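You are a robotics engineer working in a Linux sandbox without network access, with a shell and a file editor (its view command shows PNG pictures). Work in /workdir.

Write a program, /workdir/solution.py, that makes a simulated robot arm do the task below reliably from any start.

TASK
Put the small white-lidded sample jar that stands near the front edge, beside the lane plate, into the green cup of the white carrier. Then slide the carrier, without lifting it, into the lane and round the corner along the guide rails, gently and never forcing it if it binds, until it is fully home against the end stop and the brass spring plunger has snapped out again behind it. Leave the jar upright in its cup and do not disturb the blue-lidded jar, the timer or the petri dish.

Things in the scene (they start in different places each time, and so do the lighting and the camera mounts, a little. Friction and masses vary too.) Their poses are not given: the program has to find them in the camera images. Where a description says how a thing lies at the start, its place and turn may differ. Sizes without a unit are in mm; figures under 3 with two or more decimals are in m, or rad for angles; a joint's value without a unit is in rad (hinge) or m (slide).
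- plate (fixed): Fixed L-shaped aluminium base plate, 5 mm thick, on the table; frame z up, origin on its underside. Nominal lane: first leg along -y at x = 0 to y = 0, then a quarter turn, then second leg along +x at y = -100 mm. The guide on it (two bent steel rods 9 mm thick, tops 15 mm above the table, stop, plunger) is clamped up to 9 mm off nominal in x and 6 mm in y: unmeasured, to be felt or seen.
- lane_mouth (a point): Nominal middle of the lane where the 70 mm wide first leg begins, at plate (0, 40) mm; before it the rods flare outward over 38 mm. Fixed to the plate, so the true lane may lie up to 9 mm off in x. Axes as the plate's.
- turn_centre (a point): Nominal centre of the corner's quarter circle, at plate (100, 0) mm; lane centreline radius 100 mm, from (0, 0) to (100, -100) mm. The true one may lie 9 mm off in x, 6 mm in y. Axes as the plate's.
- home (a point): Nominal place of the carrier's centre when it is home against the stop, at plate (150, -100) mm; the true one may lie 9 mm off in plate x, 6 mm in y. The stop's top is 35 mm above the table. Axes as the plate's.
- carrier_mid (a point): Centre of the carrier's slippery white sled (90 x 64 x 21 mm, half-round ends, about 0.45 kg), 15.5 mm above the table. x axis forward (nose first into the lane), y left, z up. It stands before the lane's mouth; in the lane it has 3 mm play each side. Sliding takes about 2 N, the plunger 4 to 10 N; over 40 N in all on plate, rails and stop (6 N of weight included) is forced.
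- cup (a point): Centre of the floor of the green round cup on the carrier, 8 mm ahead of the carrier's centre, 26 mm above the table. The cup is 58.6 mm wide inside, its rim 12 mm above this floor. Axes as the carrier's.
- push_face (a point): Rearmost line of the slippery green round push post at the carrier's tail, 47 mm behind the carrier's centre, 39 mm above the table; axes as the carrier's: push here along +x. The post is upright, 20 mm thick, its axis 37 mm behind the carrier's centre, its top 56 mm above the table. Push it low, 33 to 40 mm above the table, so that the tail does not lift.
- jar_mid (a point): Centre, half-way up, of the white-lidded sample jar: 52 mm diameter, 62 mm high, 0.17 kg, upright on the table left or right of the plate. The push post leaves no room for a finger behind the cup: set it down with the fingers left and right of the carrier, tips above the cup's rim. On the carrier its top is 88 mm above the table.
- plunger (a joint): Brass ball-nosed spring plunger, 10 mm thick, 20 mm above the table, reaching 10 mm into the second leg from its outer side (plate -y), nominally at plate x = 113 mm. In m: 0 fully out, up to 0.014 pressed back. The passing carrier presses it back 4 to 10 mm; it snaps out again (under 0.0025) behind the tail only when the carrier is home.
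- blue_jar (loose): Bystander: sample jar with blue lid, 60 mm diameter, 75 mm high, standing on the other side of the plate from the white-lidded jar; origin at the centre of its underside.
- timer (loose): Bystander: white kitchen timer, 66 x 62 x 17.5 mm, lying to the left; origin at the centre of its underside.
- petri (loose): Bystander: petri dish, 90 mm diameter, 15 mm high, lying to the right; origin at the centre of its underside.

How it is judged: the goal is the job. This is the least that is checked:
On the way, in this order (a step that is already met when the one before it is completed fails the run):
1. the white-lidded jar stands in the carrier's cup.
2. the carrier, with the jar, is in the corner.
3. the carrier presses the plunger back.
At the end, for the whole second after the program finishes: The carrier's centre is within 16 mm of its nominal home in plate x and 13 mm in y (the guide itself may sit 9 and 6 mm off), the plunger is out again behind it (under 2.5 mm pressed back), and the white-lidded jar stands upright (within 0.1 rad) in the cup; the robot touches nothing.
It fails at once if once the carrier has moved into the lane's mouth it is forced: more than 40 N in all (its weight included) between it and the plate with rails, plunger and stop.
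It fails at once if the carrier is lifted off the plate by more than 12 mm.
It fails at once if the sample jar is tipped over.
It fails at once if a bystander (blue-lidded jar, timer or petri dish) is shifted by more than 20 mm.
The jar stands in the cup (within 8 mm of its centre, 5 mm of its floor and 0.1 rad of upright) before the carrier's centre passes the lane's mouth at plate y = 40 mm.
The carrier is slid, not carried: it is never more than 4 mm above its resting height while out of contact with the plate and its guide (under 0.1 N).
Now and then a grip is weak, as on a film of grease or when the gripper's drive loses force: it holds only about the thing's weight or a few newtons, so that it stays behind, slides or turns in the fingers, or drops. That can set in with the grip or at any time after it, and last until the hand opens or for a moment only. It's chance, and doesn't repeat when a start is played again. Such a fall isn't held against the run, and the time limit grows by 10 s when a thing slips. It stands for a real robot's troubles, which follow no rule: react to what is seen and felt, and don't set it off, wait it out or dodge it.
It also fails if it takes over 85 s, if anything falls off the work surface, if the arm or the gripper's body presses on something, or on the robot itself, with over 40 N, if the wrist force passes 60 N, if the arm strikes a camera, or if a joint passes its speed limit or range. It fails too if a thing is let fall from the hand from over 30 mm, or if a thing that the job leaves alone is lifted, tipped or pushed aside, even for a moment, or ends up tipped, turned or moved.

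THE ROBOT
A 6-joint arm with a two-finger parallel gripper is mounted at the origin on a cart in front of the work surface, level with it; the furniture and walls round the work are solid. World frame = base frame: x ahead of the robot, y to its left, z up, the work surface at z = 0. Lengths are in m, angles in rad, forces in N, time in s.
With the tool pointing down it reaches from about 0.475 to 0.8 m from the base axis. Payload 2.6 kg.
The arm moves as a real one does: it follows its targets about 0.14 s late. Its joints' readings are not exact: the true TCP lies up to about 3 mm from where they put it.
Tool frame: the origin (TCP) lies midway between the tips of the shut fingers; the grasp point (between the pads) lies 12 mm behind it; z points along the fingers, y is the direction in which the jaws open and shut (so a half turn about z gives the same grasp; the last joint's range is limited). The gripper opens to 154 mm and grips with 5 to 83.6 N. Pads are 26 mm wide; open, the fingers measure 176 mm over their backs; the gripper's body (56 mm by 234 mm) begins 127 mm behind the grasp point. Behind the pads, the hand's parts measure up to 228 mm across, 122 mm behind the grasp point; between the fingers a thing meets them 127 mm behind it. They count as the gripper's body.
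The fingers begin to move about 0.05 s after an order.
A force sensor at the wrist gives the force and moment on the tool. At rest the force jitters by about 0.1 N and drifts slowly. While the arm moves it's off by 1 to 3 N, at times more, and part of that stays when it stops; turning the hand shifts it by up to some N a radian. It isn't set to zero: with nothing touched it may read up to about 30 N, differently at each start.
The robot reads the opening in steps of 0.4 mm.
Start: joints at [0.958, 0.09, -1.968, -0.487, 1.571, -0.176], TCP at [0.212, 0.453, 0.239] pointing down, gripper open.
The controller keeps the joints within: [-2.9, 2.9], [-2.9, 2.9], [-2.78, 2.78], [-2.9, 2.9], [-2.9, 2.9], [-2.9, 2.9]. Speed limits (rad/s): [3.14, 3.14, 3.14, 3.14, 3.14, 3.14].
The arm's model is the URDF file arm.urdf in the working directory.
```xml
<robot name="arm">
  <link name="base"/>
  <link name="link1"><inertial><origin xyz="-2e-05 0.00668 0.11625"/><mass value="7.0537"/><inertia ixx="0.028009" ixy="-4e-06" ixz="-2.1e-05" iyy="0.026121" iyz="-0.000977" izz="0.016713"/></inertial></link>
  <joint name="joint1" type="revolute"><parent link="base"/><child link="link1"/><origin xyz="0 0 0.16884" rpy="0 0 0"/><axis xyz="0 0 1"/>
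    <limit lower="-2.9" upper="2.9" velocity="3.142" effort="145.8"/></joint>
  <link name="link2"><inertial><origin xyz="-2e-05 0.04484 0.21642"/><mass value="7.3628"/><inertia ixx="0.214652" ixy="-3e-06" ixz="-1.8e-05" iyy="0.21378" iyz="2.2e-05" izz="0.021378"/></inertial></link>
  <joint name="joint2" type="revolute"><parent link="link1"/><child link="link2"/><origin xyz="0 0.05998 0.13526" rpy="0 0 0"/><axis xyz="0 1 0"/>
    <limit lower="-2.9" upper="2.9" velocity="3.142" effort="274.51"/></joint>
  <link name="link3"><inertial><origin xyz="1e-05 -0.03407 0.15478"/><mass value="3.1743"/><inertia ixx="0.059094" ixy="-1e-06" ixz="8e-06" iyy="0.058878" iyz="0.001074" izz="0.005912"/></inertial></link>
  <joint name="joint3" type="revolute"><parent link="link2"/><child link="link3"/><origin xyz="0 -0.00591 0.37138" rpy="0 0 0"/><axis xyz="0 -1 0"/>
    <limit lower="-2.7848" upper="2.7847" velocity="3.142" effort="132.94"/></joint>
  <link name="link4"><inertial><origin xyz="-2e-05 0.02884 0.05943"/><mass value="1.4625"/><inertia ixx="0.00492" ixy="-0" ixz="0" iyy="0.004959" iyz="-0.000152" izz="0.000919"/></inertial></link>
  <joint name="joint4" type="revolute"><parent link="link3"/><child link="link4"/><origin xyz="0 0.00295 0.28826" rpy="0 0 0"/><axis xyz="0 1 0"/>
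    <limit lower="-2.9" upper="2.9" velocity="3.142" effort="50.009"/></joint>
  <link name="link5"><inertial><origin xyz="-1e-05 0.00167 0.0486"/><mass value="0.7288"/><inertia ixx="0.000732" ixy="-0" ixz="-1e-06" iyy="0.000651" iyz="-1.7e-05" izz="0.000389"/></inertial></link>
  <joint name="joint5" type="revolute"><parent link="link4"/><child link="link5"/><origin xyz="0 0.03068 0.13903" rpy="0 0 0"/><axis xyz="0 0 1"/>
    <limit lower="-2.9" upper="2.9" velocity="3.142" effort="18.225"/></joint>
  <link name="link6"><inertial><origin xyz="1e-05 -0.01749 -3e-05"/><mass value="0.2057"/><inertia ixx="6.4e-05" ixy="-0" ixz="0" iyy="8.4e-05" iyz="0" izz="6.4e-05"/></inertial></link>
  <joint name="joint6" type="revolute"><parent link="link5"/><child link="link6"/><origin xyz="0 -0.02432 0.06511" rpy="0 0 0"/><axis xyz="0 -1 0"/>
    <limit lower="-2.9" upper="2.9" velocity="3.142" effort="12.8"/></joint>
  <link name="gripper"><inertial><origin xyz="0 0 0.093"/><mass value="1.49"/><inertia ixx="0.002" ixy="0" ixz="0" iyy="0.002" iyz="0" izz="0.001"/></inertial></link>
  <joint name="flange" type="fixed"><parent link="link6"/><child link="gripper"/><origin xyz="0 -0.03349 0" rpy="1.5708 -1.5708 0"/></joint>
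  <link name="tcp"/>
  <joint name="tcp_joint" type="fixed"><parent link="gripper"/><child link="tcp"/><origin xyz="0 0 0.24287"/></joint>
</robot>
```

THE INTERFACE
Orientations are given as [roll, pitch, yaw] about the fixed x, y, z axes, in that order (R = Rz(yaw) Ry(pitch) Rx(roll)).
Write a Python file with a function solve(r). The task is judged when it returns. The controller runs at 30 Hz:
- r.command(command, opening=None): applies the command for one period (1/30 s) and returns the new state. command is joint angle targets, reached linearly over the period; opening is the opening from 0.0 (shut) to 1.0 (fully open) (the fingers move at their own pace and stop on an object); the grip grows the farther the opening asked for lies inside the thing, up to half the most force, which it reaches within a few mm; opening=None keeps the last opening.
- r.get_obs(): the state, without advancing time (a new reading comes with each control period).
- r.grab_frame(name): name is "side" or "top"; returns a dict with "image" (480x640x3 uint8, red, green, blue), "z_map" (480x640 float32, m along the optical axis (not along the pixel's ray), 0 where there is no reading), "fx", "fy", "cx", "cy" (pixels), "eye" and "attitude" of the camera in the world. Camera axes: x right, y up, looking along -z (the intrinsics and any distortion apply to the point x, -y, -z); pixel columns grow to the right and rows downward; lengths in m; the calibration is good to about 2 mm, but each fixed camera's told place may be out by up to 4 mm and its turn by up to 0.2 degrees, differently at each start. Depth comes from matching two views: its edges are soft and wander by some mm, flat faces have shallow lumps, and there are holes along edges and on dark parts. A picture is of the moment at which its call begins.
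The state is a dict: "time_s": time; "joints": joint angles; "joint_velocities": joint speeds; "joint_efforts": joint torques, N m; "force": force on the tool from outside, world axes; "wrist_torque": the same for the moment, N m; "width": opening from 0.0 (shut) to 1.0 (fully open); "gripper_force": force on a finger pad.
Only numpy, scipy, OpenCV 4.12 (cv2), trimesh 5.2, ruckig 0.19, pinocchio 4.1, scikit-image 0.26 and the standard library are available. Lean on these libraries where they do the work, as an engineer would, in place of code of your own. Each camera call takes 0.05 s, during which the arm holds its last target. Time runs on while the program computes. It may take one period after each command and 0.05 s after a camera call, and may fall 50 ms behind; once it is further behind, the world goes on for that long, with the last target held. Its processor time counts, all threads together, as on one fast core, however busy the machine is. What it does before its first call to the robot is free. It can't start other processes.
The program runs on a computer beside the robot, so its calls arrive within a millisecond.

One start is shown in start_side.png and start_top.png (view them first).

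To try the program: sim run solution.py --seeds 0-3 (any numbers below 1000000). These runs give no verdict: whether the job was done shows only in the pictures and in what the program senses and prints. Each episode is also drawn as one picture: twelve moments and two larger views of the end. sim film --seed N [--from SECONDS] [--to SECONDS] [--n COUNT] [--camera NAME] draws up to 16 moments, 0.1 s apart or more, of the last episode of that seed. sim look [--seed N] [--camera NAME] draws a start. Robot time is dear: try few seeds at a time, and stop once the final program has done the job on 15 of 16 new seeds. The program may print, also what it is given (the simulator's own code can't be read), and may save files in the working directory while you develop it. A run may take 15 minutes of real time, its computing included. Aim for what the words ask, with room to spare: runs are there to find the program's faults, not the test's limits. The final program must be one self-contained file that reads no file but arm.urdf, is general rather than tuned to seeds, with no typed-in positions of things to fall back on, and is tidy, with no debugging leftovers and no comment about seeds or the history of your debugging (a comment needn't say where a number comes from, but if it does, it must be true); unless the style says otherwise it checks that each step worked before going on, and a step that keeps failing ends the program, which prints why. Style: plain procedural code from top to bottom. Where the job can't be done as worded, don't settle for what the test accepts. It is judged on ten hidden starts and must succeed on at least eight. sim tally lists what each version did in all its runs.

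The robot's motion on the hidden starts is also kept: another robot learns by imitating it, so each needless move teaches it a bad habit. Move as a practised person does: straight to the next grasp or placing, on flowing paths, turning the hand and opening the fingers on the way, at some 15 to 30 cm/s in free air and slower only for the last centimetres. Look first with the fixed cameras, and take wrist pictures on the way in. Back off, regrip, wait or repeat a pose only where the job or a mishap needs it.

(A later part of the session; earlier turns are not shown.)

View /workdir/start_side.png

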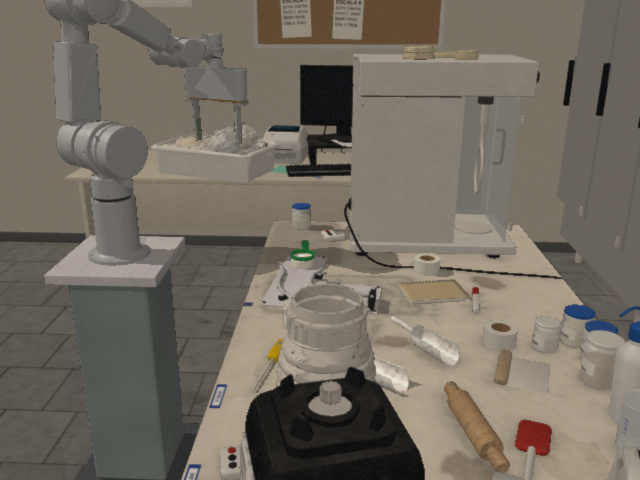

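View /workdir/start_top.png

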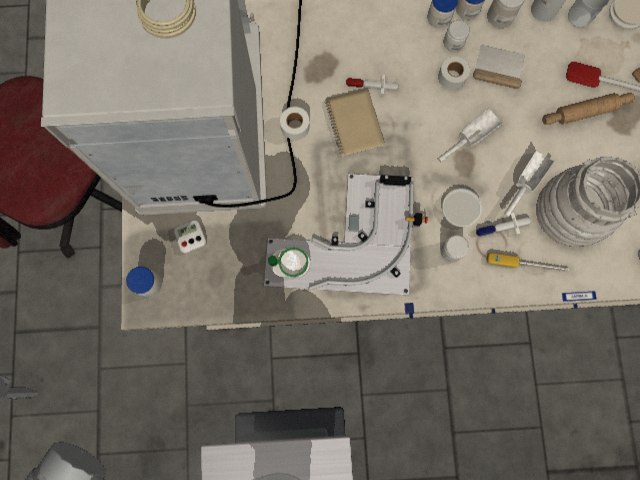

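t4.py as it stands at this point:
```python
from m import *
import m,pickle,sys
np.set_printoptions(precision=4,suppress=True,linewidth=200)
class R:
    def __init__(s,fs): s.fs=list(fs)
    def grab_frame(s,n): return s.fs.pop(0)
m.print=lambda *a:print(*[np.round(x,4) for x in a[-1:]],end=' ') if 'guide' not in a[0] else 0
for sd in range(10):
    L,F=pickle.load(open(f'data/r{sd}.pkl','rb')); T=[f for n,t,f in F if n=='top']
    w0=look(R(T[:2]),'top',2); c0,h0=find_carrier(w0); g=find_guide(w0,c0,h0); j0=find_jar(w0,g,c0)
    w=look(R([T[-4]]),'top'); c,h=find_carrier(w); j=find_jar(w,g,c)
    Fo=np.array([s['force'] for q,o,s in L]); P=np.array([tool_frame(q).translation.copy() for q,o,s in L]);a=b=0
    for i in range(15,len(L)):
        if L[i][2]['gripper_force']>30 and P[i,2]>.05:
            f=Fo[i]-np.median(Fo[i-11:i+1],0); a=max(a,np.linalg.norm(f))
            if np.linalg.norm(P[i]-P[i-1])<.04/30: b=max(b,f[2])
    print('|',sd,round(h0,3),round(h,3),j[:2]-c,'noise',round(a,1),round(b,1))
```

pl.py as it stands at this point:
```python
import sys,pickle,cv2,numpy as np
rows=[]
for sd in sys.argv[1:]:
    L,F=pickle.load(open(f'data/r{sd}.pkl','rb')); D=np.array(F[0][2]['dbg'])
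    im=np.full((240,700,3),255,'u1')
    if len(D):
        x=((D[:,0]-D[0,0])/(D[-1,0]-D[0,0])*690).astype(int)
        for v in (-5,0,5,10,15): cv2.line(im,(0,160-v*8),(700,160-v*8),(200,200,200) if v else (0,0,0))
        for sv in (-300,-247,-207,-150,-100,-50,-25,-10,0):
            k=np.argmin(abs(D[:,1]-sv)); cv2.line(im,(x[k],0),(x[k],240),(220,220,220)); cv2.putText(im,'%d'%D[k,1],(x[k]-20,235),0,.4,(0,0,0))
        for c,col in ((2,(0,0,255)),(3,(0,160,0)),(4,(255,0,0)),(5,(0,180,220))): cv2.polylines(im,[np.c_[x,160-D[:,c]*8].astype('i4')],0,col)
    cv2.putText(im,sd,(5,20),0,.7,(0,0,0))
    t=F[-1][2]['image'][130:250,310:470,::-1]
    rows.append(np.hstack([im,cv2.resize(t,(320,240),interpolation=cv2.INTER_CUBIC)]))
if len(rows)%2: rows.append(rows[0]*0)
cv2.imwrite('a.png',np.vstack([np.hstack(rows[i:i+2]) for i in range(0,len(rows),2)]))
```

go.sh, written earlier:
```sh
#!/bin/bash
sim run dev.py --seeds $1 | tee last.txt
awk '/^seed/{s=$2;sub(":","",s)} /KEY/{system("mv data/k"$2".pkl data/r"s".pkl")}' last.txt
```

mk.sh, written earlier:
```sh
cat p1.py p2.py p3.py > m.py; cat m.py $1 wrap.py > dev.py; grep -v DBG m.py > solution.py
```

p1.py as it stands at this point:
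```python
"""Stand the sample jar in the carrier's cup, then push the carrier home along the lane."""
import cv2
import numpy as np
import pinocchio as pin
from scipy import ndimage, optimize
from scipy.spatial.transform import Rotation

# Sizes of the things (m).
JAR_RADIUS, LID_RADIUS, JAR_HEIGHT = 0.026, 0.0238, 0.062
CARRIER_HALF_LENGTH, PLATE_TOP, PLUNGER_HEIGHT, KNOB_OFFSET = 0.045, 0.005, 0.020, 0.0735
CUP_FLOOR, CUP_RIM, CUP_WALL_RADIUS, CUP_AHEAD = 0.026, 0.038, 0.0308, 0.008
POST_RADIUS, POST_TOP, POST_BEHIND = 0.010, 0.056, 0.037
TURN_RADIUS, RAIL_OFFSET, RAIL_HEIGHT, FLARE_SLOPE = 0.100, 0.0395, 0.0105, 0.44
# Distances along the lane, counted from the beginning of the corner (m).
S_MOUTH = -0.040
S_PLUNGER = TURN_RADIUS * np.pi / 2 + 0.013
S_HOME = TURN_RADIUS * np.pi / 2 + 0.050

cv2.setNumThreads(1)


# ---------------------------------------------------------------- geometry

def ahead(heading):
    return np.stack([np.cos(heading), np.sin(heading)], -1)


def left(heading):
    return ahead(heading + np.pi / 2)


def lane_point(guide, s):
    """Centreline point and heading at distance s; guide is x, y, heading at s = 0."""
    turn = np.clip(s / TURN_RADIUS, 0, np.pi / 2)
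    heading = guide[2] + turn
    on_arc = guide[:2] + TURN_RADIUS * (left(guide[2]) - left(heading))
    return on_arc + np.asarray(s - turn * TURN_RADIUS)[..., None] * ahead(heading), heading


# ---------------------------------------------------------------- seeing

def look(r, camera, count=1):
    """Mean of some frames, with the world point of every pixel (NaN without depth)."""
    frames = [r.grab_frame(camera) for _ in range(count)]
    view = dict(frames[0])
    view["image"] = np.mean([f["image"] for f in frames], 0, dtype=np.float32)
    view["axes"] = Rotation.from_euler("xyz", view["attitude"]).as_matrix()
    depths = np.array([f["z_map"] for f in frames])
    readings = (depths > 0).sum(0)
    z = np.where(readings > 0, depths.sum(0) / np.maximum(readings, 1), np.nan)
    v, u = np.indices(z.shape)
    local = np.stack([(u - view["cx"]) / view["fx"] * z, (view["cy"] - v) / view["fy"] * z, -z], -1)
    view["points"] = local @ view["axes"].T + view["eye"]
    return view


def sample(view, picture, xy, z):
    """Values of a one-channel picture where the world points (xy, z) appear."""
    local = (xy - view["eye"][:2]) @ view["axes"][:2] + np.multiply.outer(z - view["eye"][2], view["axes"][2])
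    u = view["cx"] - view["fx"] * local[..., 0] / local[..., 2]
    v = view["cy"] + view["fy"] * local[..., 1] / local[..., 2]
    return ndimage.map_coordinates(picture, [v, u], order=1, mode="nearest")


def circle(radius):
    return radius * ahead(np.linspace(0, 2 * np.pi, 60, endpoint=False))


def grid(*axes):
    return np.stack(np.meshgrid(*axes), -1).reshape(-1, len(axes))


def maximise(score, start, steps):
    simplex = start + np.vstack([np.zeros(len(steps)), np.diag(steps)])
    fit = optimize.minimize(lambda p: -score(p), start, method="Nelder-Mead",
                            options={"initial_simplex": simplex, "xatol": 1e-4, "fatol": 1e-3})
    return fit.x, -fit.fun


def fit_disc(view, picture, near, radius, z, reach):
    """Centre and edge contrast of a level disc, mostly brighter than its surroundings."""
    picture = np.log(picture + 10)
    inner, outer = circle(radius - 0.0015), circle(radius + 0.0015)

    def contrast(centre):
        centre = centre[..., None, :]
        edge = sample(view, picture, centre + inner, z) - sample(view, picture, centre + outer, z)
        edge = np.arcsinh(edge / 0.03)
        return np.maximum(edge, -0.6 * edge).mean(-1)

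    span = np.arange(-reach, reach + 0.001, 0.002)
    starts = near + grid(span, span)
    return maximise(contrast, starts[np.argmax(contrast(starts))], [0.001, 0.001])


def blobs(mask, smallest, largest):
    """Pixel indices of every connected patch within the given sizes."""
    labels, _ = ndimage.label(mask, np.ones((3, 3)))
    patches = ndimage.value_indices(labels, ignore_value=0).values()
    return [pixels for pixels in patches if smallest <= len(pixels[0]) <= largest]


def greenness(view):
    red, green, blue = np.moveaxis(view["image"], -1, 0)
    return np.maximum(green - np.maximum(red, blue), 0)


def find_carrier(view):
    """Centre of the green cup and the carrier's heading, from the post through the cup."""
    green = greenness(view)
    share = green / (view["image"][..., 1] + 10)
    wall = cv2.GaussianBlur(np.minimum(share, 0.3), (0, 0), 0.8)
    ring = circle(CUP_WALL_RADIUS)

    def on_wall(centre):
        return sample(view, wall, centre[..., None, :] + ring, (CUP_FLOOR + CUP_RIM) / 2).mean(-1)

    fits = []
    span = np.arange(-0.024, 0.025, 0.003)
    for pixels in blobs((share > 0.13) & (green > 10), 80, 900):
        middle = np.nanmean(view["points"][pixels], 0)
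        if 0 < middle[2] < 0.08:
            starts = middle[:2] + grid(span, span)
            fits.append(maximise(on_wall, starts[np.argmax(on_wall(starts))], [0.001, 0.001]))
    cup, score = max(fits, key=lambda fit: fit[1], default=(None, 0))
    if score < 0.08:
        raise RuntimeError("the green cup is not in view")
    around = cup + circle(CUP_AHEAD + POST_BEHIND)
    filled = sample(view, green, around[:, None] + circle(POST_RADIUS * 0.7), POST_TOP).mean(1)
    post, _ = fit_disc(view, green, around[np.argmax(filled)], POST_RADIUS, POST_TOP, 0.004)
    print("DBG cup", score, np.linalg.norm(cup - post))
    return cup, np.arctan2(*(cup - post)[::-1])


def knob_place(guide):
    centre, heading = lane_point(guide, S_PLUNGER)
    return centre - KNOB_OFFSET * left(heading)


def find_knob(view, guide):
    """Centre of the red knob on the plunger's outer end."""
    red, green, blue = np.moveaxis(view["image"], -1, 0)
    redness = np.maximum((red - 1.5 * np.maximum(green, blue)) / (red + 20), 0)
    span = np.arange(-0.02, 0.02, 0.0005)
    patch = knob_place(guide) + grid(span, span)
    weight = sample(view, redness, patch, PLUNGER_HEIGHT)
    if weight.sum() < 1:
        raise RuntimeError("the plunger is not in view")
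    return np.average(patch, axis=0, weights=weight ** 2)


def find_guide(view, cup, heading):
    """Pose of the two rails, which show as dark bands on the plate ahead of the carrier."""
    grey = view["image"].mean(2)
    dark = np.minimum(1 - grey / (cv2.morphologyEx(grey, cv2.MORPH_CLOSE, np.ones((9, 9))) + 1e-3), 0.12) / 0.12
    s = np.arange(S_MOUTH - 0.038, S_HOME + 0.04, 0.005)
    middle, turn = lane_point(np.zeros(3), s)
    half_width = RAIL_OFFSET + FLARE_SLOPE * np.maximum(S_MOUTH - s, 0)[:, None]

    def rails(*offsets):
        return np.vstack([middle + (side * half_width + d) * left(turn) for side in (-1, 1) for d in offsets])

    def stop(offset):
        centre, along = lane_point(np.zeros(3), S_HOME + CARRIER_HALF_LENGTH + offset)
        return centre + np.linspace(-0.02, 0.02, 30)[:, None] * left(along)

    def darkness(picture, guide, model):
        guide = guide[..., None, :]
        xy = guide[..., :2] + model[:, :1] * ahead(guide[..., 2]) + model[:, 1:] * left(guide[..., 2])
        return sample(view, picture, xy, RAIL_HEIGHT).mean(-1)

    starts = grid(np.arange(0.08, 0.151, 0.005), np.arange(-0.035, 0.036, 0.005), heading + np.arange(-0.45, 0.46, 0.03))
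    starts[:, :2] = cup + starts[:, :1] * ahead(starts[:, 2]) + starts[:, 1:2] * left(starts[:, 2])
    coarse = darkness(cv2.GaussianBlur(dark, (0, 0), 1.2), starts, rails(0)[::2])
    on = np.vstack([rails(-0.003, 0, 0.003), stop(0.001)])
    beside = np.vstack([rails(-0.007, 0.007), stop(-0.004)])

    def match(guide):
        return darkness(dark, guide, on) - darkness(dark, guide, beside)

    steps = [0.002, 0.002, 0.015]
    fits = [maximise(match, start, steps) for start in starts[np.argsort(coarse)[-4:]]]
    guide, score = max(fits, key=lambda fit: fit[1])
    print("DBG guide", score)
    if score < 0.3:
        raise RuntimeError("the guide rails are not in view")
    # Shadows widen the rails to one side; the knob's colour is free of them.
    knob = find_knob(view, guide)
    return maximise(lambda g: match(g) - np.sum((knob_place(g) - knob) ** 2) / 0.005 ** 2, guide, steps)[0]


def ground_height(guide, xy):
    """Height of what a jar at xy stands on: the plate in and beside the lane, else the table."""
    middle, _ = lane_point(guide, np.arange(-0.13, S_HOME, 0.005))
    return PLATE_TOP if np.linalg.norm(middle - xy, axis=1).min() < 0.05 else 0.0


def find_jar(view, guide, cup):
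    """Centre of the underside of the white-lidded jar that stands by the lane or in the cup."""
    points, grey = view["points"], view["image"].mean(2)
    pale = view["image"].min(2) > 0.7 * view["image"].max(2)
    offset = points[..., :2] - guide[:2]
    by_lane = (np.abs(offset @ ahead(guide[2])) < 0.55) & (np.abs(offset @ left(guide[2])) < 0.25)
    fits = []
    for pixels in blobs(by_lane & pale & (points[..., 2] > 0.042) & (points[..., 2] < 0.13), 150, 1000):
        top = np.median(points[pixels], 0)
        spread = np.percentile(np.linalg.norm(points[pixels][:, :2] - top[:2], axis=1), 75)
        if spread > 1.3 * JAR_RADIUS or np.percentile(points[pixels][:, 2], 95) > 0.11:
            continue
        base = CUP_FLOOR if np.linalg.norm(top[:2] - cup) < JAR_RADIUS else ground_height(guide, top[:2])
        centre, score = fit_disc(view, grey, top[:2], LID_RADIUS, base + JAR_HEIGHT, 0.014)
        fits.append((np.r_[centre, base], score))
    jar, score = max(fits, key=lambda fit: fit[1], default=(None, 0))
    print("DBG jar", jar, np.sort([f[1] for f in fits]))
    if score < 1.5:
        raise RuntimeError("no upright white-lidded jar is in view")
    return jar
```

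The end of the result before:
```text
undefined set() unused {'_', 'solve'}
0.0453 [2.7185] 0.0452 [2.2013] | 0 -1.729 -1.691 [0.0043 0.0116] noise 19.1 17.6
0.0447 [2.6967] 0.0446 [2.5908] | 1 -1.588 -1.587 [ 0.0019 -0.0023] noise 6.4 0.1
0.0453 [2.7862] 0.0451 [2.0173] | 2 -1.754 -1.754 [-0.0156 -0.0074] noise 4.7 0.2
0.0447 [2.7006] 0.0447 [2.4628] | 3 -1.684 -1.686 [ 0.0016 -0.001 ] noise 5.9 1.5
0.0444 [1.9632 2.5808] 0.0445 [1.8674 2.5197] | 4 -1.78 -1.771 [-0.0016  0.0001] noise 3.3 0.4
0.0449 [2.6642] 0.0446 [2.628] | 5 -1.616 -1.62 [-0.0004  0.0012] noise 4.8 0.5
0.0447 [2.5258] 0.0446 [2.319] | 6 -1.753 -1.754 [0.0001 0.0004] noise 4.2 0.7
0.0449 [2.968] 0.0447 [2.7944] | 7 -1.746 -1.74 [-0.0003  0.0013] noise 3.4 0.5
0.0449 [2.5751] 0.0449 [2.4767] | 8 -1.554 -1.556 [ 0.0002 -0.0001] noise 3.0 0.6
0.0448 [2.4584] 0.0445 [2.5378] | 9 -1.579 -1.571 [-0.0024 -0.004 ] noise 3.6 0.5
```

```bash
cd /workdir; python3 - <<'E'
s=open('p1.py').read()
a=s.index("def fit_disc"); b=s.index("    span = np.arange(-reach")
s=s[:a]+'''def fit_disc(view, picture, near, radius, z, reach):
    """Centre and score of a level disc that is plain inside and mostly brighter than its surroundings."""
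    picture = np.log(picture + 10)
    rings = np.array([circle(radius + d) for d in (0.0015, -0.0015, -0.004, -0.007)])

    def contrast(centre):
        levels = sample(view, picture, centre[..., None, None, :] + rings, z)
        changes = np.arcsinh(np.diff(levels, axis=-2) / 0.03)
        edge, inside = changes[..., 0, :], changes[..., 2, :]
        return (np.maximum(edge, -0.6 * edge) - np.abs(inside)).mean(-1)

'''+s[b:]
s=s.replace("if score < 1.5:","if score < 1.1:")
open('p1.py','w').write(s)
E
sh mk.sh inj.py; python3 t4.py
sed -i "s/^PLAN=.*/PLAN={873716:('rim',(0.0,-0.008)),836921:('weak',1.0),214557:('drop',1.1),615672:('drop',1.5),285766:('rim',(0.009,0.006)),914837:('weak',0.2),549830:('weak',1.9)}/" inj.py
sh mk.sh inj.py && ./go.sh 0-3,5-7 | grep -vE "KEY|printed|drawn|DBG (cup|guide|lean)"
```

```text
undefined set() unused {'solve', '_'}
0.045 [2.536] 0.0452 [1.8359] | 0 -1.733 -1.695 [0.004  0.0109] noise 19.1 17.6
0.0442 [2.5208] 0.0443 [2.245] | 1 -1.592 -1.585 [ 0.0025 -0.0021] noise 6.4 0.1
0.0449 [2.6023] 0.0445 [1.5449] | 2 -1.753 -1.781 [-0.0003  0.0009] noise 4.7 0.2
0.0445 [2.5067] 0.0444 [2.1775] | 3 -1.691 -1.682 [ 0.0024 -0.0006] noise 5.9 1.5
0.0444 [0.2465 2.4638] 0.0441 [0.2885 2.2567] | 4 -1.785 -1.774 [-0.0014 -0.    ] noise 3.3 0.4
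0.0442 [2.5065] 0.0441 [2.2541] | 5 -1.618 -1.618 [0.0006 0.0011] noise 4.8 0.5
0.0446 [2.3696] 0.0447 [1.9595] | 6 -1.757 -1.761 [0.0017 0.0006] noise 4.2 0.7
0.0449 [2.8005] 0.0447 [2.3351] | 7 -1.738 -1.741 [0.0009 0.0012] noise 3.4 0.5
0.0446 [2.4478] 0.0449 [2.0791] | 8 -1.561 -1.564 [0.0015 0.0004] noise 3.0 0.6
0.0445 [2.2484] 0.0445 [2.122] | 9 -1.588 -1.571 [-0.0012 -0.0027] noise 3.6 0.5
undefined set() unused {'solve', '_'}
seed 0: ran (24.28 s, 0.28 s of it while the program computed)
  peaks (forces smoothed over 0.04 s; joint_speed as a share of its limit): {'wrist_N': 33.29, 'joint_speed': 0.5}
    INJECT rim (0.0, -0.008)
    DBG jar [0.4863 0.1878 0.    ] [2.536]
    DBG grasp [ 0.4863  0.1878  0.022  -1.7331  0.      0.      0.08  ] twist 0.0 cup [ 0.559 -0.039] -1.7331386391244925 [ 0.5354 -0.1481 -1.8132]
    DBG grip 0.001846384136858475 [-0.2 -2.4] 8.60085197293761e-05 41.79951942894604
    DBG carry slipped 4.6833 [0.5076 0.1049 0.0713] [41.8 23.5 12.7]
    the jar did not reach the cup: slipped
    DBG grip 0.0007356920684292353 [1.2] 0.0001485791792631036 41.78717019854339
    the jar stands too high, on the cup's rim; shifting it
    DBG new aim [ 0.5595 -0.0422] [ 0.5555 -0.0462  0.0629]
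    the jar stands too high, on the cup's rim; shifting it
    DBG new aim [ 0.5638 -0.0397] [ 0.5593 -0.0425  0.0632]
    the jar stands too high, on the cup's rim; shifting it
    DBG new aim [ 0.5598 -0.0427] [ 0.5628 -0.0394  0.0623]
    DBG carry landed 13.4833 [ 0.5611 -0.043   0.0488] [41.8 41.7 41.7]
    DBG jar [ 0.5607 -0.0427  0.026 ] [1.9462]
    DBG placed [ 0.5603 -0.0398] -1.6880588913347936 [ 0.0004 -0.0029]
    DBG push end 0.003830324072939928 max load/side [9.4712 3.7193] give 0.0 gap 12.958074131674442
    DBG jar [ 0.6692 -0.2776  0.026 ] [2.7682]
    DBG end [0.0045 0.0055] [-0. -0.]
    done: the carrier is home with the jar, and the plunger is out
seed 1: ran (21.77 s, 0.31 s of it while the program computed)
  peaks (forces smoothed over 0.04 s; joint_speed as a share of its limit): {'wrist_N': 12.15, 'joint_speed': 0.34}
    INJECT weak 1.0
    DBG jar [ 0.5221 -0.2651  0.    ] [2.5208]
    DBG grasp [ 0.5221 -0.2651  0.022  -1.5921  0.      0.      0.08  ] twist 0.0 cup [0.5046 0.0544] -1.592103926408292 [ 0.506  -0.0601 -1.5047]
    DBG grip 0.004252883618455162 [0.2 1.3 1.1 0.8 0.8] 5.805403931694046e-05 41.79575905265665
    DBG carry slipped 5.2917 [ 0.5225 -0.2654  0.0223] [27.7 20.5 19.1]
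    the jar did not reach the cup: slipped
    DBG grip 0.00018034603421462187 [] 0.00014241273986300473 41.79163890154996
    DBG carry slipped 6.7583 [ 0.5222 -0.2653  0.0222] [41.8 41.8 19.3]
    the jar did not reach the cup: slipped
    DBG grip 0.000920807413167444 [0.6] -0.00032249465152338894 41.77485995351162
    DBG carry landed 11.025 [0.5105 0.0542 0.0479] [41.8 41.7 41.7]
    DBG jar [0.5054 0.0514 0.026 ] [2.2985]
    DBG placed [0.5047 0.0544] -1.5897034677886372 [ 0.0007 -0.0031]
    DBG push end 0.003478288016618508 max load/side [8.0413 3.9975] give 0.0 gap 12.958074131674442
    DBG jar [ 0.6726 -0.1493  0.026 ] [3.0848]
    DBG end [0.0024 0.0001] [ 0.0001 -0.    ]
    done: the carrier is home with the jar, and the plunger is out
seed 2: ran (19.97 s, 0.34 s of it while the program computed)
  peaks (forces smoothed over 0.04 s; joint_speed as a share of its limit): {'wrist_N': 11.95, 'joint_speed': 0.47}
    INJECT drop 1.1
    DBG jar [0.5059 0.2335 0.    ] [2.6023]
    DBG grasp [ 0.5059  0.2335  0.022  -2.0534 -0.3     0.      0.08  ] twist -0.2999999999999998 cup [0.5462 0.0903] -1.7534309219511934 [ 0.5254 -0.0164 -1.7827]
    DBG grip 0.0005505767236910308 [] 9.102984172691033e-05 41.80170719750777
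    DBG carry slipped 4.1833 [0.506  0.2333 0.022 ] [41.8 41.8 17.6]
    the jar did not reach the cup: slipped
    DBG grip 0.000920807413167444 [-0.4] -0.0008667124962438546 41.753084937790845
    DBG carry slipped 5.6833 [0.5052 0.2332 0.0216] [41.7 23.5  9.9]
    the jar did not reach the cup: slipped
    DBG grip 0.00018034603421462187 [] 0.00019052293946938555 41.77890137902011
    DBG carry landed 9.4167 [0.5477 0.0906 0.0485] [41.8 41.7 41.7]
    DBG jar [0.5469 0.0917 0.026 ] [1.7356]
    DBG placed [0.5461 0.0905] -1.7620726360429135 [0.0008 0.0011]
    DBG push end 0.0016196046249134788 max load/side [7.4307 2.2108] give 0.0 gap 12.958074131674442
    DBG jar [ 0.6599 -0.1424  0.026 ] [3.1332]
    DBG end [0.0011 0.005 ] [-0. -0.]
    done: the carrier is home with the jar, and the plunger is out
seed 3: ran (10.66 s, 0.28 s of it while the program computed)
  peaks (forces smoothed over 0.04 s; joint_speed as a share of its limit): {'wrist_N': 6.44, 'joint_speed': 0.24}
    INJECT drop 1.5
    DBG jar [ 0.5383 -0.3217  0.    ] [2.5067]
    DBG grasp [ 0.5383 -0.3217  0.022  -1.6908  0.      0.      0.08  ] twist 0.0 cup [0.4968 0.0811] -1.6907877468433627 [ 0.4836 -0.0309 -1.6249]
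    DBG grip 0.0005505767236910308 [] -2.5777202791525997e-05 41.7896899290713
    DBG carry slipped 6.8583 [ 0.512  -0.0871  0.079 ] [41.8 41.8  0.5]
    the jar did not reach the cup: slipped
    the jar is not in the hand; looking for it
    DBG jar [ 0.4807 -0.014   0.005 ] [0.7733]
    stopped: no upright white-lidded jar is in view
seed 5: ran (19.4 s, 0.3 s of it while the program computed)
  peaks (forces smoothed over 0.04 s; joint_speed as a share of its limit): {'wrist_N': 19.05, 'joint_speed': 0.43}
    INJECT rim (0.009, 0.006)
    DBG jar [0.4823 0.1988 0.    ] [2.5065]
    DBG grasp [ 0.4823  0.1988  0.022  -1.6184  0.      0.      0.08  ] twist 0.0 cup [ 0.522  -0.0231] -1.6184014975415888 [ 0.4959 -0.1323 -1.7225]
    DBG grip 0.0036975375842405365 [0.9 1.  1.6 1.8] 0.0001564313029157943 41.749209466634056
    the jar stands too high, on the cup's rim; shifting it
    DBG new aim [ 0.5303 -0.0191] [ 0.533  -0.0168  0.0638]
    the jar stands too high, on the cup's rim; shifting it
    DBG new aim [ 0.5253 -0.0201] [ 0.5277 -0.0188  0.0629]
    DBG carry landed 8.8083 [ 0.5262 -0.0206  0.0488] [41.8 41.7 41.6]
    DBG jar [ 0.5224 -0.0188  0.026 ] [2.2809]
    DBG placed [ 0.5238 -0.0228] -1.6298424096150268 [-0.0014  0.004 ]
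    DBG push end 0.0017510832966702583 max load/side [9.2902 2.9809] give 0.0 gap 12.958074131674442
    DBG jar [ 0.6323 -0.2507  0.026 ] [2.9492]
    DBG end [-0.0046  0.0043] [-0.  0.]
    done: the carrier is home with the jar, and the plunger is out
seed 6: ran (18.63 s, 0.27 s of it while the program computed)
  peaks (forces smoothed over 0.04 s; joint_speed as a share of its limit): {'wrist_N': 11.82, 'joint_speed': 0.44}
    INJECT weak 0.2
    DBG jar [0.4747 0.1895 0.    ] [2.3696]
    DBG grasp [ 0.4747  0.1895  0.022  -1.7575  0.      0.      0.08  ] twist 0.0 cup [ 0.531 -0.055] -1.757492983156073 [ 0.5235 -0.168  -1.6843]
    DBG grip 0.001846384136858475 [0.4 1.1] 8.717193052240394e-05 41.7775349241856
    DBG carry slipped 4.0167 [0.4754 0.1894 0.0225] [41.8 41.8  4. ]
    the jar did not reach the cup: slipped
    DBG grip 0.0007356920684292353 [0.3] 0.0003133114481879721 41.799904789659195
    DBG carry landed 8.1167 [ 0.5336 -0.0555  0.0485] [41.8 41.8 41.8]
    DBG jar [ 0.5323 -0.0545  0.026 ] [1.8128]
    DBG placed [ 0.531  -0.0549] -1.7467971852234556 [0.0013 0.0003]
    DBG push end 0.0005986207252744735 max load/side [8.2386 3.5952] give 0.0 gap 12.958074131674442
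    DBG jar [ 0.6687 -0.2794  0.026 ] [2.8492]
    DBG end [-0.0005  0.0059] [-0.0001  0.    ]
    done: the carrier is home with the jar, and the plunger is out
seed 7: ran (17.06 s, 0.29 s of it while the program computed)
  peaks (forces smoothed over 0.04 s; joint_speed as a share of its limit): {'wrist_N': 13.51, 'joint_speed': 0.49}
    INJECT weak 1.9
    DBG jar [0.5067 0.2873 0.    ] [2.8005]
    DBG grasp [ 0.5067  0.2873  0.022  -1.7385  0.      0.      0.08  ] twist 0.0 cup [ 0.5498 -0.0643] -1.7384709499899964 [ 0.5191 -0.1716 -1.8098]
    DBG grip 0.001846384136858475 [1.3 1. ] 5.1666619804584396e-05 41.69926548835065
    DBG carry slipped 5.725 [ 0.5447 -0.0302  0.0939] [41.7 41.7  4. ]
    the jar did not reach the cup: slipped
    DBG jar [ 0.5506 -0.0628  0.026 ] [2.2997]
    DBG placed [ 0.5497 -0.0642] -1.7437570692403805 [0.001  0.0014]
    DBG push end 0.00034121474002268837 max load/side [8.4559 2.3605] give 0.0 gap 12.958074131674442
    DBG jar [ 0.6476 -0.3011  0.026 ] [3.0913]
    DBG end [-0.0013  0.005 ] [ 0.0001 -0.    ]
    done: the carrier is home with the jar, and the plunger is out
7 run
```

```bash
cd /workdir; cp $(grep "seed 3 drawn" last.txt | awk '{print $NF}') b.png; sh mk.sh && ./go.sh 10-19 | grep -vE "KEY|printed|drawn|DBG (cup|lean|end)" | cut -c1-150; python3 pl.py 10 11 12 13 14 15 16 17 18 19
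```

View /workdir/b.png

View /workdir/a.png

```text
undefined set() unused {'_', 'solve'}
seed 10: ran (19.62 s, 0.33 s of it while the program computed)
  peaks (forces smoothed over 0.04 s; joint_speed as a share of its limit): {'wrist_N': 13.86, 'joint_speed': 0.34}
    DBG guide 0.571455717086792
    DBG jar [ 0.4754 -0.352   0.    ] [0.1072 2.1339]
    DBG grasp [ 0.4754 -0.352   0.022  -1.5858  0.      0.      0.08  ] twist 0.09999999999999987 cup [0.5265 0.0848] -1.6858277556526204 [ 0.5    -0.
    DBG grip 0.001846384136858475 [0.3 1. ] -7.612074917203226e-06 41.789894052635645
    DBG carry landed 8.7667 [0.5301 0.0848 0.0481] [41.8 41.8 41.8]
    DBG jar [0.5272 0.0818 0.026 ] [0.1335 1.8867]
    DBG placed [0.5263 0.0849] -1.684947171499389 [ 0.0008 -0.003 ]
    DBG push end 0.0030666172655445245 max load/side [9.9752 2.6223] give 0.0 gap 12.958074131674442
    DBG jar [ 0.6375 -0.1598  0.026 ] [2.691]
    done: the carrier is home with the jar, and the plunger is out
seed 11: ran (17.51 s, 0.34 s of it while the program computed)
  peaks (forces smoothed over 0.04 s; joint_speed as a share of its limit): {'wrist_N': 13.84, 'joint_speed': 0.45}
    DBG guide 0.4667891263961792
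    DBG jar [0.4984 0.2134 0.    ] [2.5701]
    DBG grasp [ 0.4984  0.2134  0.022  -1.7857  0.      0.      0.08  ] twist 0.0 cup [ 0.54   -0.0369] -1.785660120288088 [ 0.5054 -0.142  -1.7723]
    DBG grip 0.007955190513219286 [0.2 1.3 1.5 1.3 0.9 0.6 1.  1.1 1.2 1. ] 0.0002853566027685269 41.76259156038755
    DBG carry landed 6.7083 [ 0.5487 -0.0386  0.0488] [41.8 41.7 41.8]
    DBG jar [ 0.5417 -0.0355  0.026 ] [1.4613]
    DBG placed [ 0.5402 -0.0366] -1.7909323643486792 [0.0015 0.0011]
    DBG push end 0.0036281926795804775 max load/side [9.5539 3.5642] give 0.0 gap 12.958074131674442
    DBG jar [ 0.6425 -0.2684  0.026 ] [3.1703]
    done: the carrier is home with the jar, and the plunger is out
seed 12: ran (17.02 s, 0.32 s of it while the program computed)
  peaks (forces smoothed over 0.04 s; joint_speed as a share of its limit): {'wrist_N': 13.72, 'joint_speed': 0.42}
    DBG guide 0.5602349042892456
    DBG jar [0.4987 0.1598 0.    ] [2.6015]
    DBG grasp [ 0.4987  0.1598  0.022  -1.7901 -0.1     0.      0.08  ] twist -0.10000000000000009 cup [ 0.5445 -0.0082] -1.6900578095535217 [ 0.5176 
    DBG grip 0.002586845515811297 [0.4 1.  1. ] 0.00010740410627568888 41.70740252007704
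    DBG carry landed 6.325 [ 0.548  -0.0087  0.0488] [41.7 41.7 41.7]
    DBG jar [ 0.5452 -0.0074  0.026 ] [2.1176]
    DBG placed [ 0.5445 -0.0082] -1.6881760665391274 [0.0008 0.0008]
    DBG push end 0.0027558525394202893 max load/side [9.3774 3.3998] give 0.0 gap 12.958074131674442
    DBG jar [ 0.653  -0.2434  0.026 ] [3.0487]
    done: the carrier is home with the jar, and the plunger is out
seed 13: ran (16.88 s, 0.32 s of it while the program computed)
  peaks (forces smoothed over 0.04 s; joint_speed as a share of its limit): {'wrist_N': 14.28, 'joint_speed': 0.4}
    DBG guide 0.5831995010375977
    DBG jar [0.493  0.1363 0.    ] [2.5181]
    DBG grasp [ 0.493   0.1363  0.022  -1.6459  0.      0.      0.08  ] twist 0.0 cup [ 0.5325 -0.0429] -1.645886040877893 [ 0.5056 -0.1456 -1.7298]
    DBG grip 0.0011059227579056485 [0.4] 9.073473515417224e-05 41.786806092325364
    DBG carry landed 6.4 [ 0.535  -0.0433  0.0484] [41.8 41.8 41.8]
    DBG jar [ 0.5354 -0.0417  0.026 ] [1.8395]
    DBG placed [ 0.5324 -0.0428] -1.647935114961078 [0.003  0.0011]
    DBG push end 0.0012601456425620772 max load/side [9.8813 2.1417] give 0.0 gap 12.958074131674442
    DBG jar [ 0.6466 -0.264   0.026 ] [2.8588]
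    done: the carrier is home with the jar, and the plunger is out
seed 14: ran (16.88 s, 0.32 s of it while the program computed)
  peaks (forces smoothed over 0.04 s; joint_speed as a share of its limit): {'wrist_N': 16.42, 'joint_speed': 0.43}
    DBG guide 0.4348548650741577
    DBG jar [0.5037 0.1997 0.    ] [2.613]
    DBG grasp [ 0.5037  0.1997  0.022  -1.5065  0.      0.      0.08  ] twist 0.0 cup [0.4693 0.0115] -1.506498049540659 [ 0.4738 -0.1037 -1.5344]
    DBG grip 0.004993344997407985 [1.3 1.4 1.1 1.1 0.4 0.4] 0.00017463881773944397 41.71186900084649
    DBG carry landed 6.3 [0.4759 0.0115 0.0482] [41.7 41.6 41.5]
    DBG jar [0.4717 0.0124 0.026 ] [2.471]
    DBG placed [0.4693 0.0115] -1.4991140101178735 [0.0025 0.001 ]
    DBG push end 0.0010968063236236336 max load/side [8.9839 5.447 ] give -0.543527283990817 gap 12.958074131674442
    DBG jar [ 0.6351 -0.1956  0.026 ] [2.8279]
    done: the carrier is home with the jar, and the plunger is out
seed 15: ran (17.12 s, 0.28 s of it while the program computed)
  peaks (forces smoothed over 0.04 s; joint_speed as a share of its limit): {'wrist_N': 12.84, 'joint_speed': 0.54}
    DBG guide 0.4509279429912567
    DBG jar [0.495  0.1654 0.    ] [2.4556]
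    DBG grasp [ 0.495   0.1654  0.022  -1.7098  0.      0.      0.08  ] twist 0.0 cup [ 0.5566 -0.05  ] -1.7097717193077704 [ 0.5267 -0.1647 -1.7933]
    DBG grip 0.004808229652669776 [0.4 0.7 1.  0.6 0.4 0.3] 0.0001585032675320174 41.801174657812226
    DBG carry landed 6.525 [ 0.563  -0.051   0.0487] [41.8 41.8 41.8]
    DBG jar [ 0.5588 -0.0497  0.026 ] [2.0086]
    DBG placed [ 0.5567 -0.0499] -1.708954193724853 [0.0021 0.0002]
    DBG push end 0.0008459796505882744 max load/side [8.7519 2.8254] give 0.0 gap 12.958074131674442
    DBG jar [ 0.6584 -0.2923  0.026 ] [2.9214]
    done: the carrier is home with the jar, and the plunger is out
seed 16: ran (17.41 s, 0.31 s of it while the program computed)
  peaks (forces smoothed over 0.04 s; joint_speed as a share of its limit): {'wrist_N': 13.62, 'joint_speed': 0.45}
    DBG guide 0.49956580996513367
    DBG jar [0.4509 0.1603 0.    ] [2.6286]
    DBG grasp [ 0.4509  0.1603  0.022  -2.1504 -0.3     0.      0.08  ] twist -0.5 cup [0.5562 0.0528] -1.6503698594591096 [ 0.5371 -0.0695 -1.6965]
    DBG grip 0.0027719608605495057 [1.  1.5 2.2] 0.00011678841327748055 41.73759384415462
    DBG carry landed 6.475 [0.5612 0.0513 0.0496] [41.7 41.6 41.6]
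    DBG jar [0.5573 0.051  0.026 ] [2.106]
    DBG placed [0.5563 0.0529] -1.6484174491170507 [ 0.001  -0.0019]
    DBG push end 0.003871888956723968 max load/side [8.8971 2.9426] give 0.0 gap 12.958074131674442
    DBG jar [ 0.6838 -0.1842  0.026 ] [3.2064]
    done: the carrier is home with the jar, and the plunger is out
seed 17: ran (17.24 s, 0.34 s of it while the program computed)
  peaks (forces smoothed over 0.04 s; joint_speed as a share of its limit): {'wrist_N': 13.82, 'joint_speed': 0.44}
    DBG guide 0.4995172321796417
    DBG jar [0.4969 0.1899 0.    ] [2.6105]
    DBG grasp [ 0.4969  0.1899  0.022  -1.9849 -0.2     0.      0.08  ] twist -0.19999999999999996 cup [0.5304 0.0285] -1.7848623548754876 [ 0.5097 -0
    DBG grip 0.0064742677553136325 [0.3 0.9 1.7 1.4 0.9 0.9 1.1 1.6] 0.00025909140422432467 41.75700030451651
    DBG carry landed 6.4917 [0.538 0.026 0.049] [41.7 41.7 41.7]
    DBG jar [0.5319 0.0284 0.026 ] [2.1161]
    DBG placed [0.5305 0.0286] -1.7805807283290278 [ 0.0014 -0.0002]
    DBG push end 0.0023093135114285734 max load/side [10.5058  2.2477] give 0.0 gap 12.958074131674442
    DBG jar [ 0.6548 -0.1999  0.026 ] [2.9635]
    done: the carrier is home with the jar, and the plunger is out
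seed 18: ran (16.93 s, 0.33 s of it while the program computed)
  peaks (forces smoothed over 0.04 s; joint_speed as a share of its limit): {'wrist_N': 15.75, 'joint_speed': 0.41}
    DBG guide 0.5867496728897095
    DBG jar [0.4674 0.1144 0.    ] [2.6553]
    DBG grasp [ 0.4674  0.1144  0.022  -1.9448 -0.1     0.      0.08  ] twist -0.10000000000000009 cup [ 0.5504 -0.0008] -1.8448160627733743 [ 0.5326 
    DBG grip 0.0035124222395023323 [0.6 1.3 1.6 1.5] 0.00020637837747320052 41.73290384496795
    DBG carry landed 6.3167 [ 0.5546 -0.0021  0.0491] [41.8 41.6 41.7]
    DBG jar [ 0.551  -0.0005  0.026 ] [2.0839]
    DBG placed [ 0.551  -0.0006] -1.8407410514266012 [0.0001 0.0001]
    DBG push end 0.0019998344841811733 max load/side [11.2477  5.3341] give -1.1784463802246012 gap 12.958074131674442
    DBG jar [ 0.6641 -0.2419  0.026 ] [2.806]
    done: the carrier is home with the jar, and the plunger is out
seed 19: ran (17.4 s, 0.3 s of it while the program computed)
  peaks (forces smoothed over 0.04 s; joint_speed as a share of its limit): {'wrist_N': 13.66, 'joint_speed': 0.46}
    DBG guide 0.6125123500823975
    DBG jar [0.4901 0.2588 0.    ] [2.4214]
    DBG grasp [ 0.4901  0.2588  0.022  -1.7135  0.      0.      0.08  ] twist 0.0 cup [ 0.5364 -0.0367] -1.7135461952187023 [ 0.5044 -0.1441 -1.7946]
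    DBG grip 0.0033273068947641234 [0.1 0.7 0.9 0.6] 0.00011967140895475023 41.78016354429161
    DBG carry landed 6.85 [ 0.5404 -0.0373  0.0484] [41.8 41.8 41.7]
    DBG jar [ 0.538  -0.0354  0.026 ] [1.9684]
    DBG placed [ 0.5369 -0.0367] -1.7080666023276725 [0.0011 0.0013]
    DBG push end 0.001598298509842 max load/side [9.2361 4.6402] give -0.403215062180553 gap 12.958074131674442
    DBG jar [ 0.6344 -0.2749  0.026 ] [2.8147]
    done: the carrier is home with the jar, and the plunger is out
10 run
```

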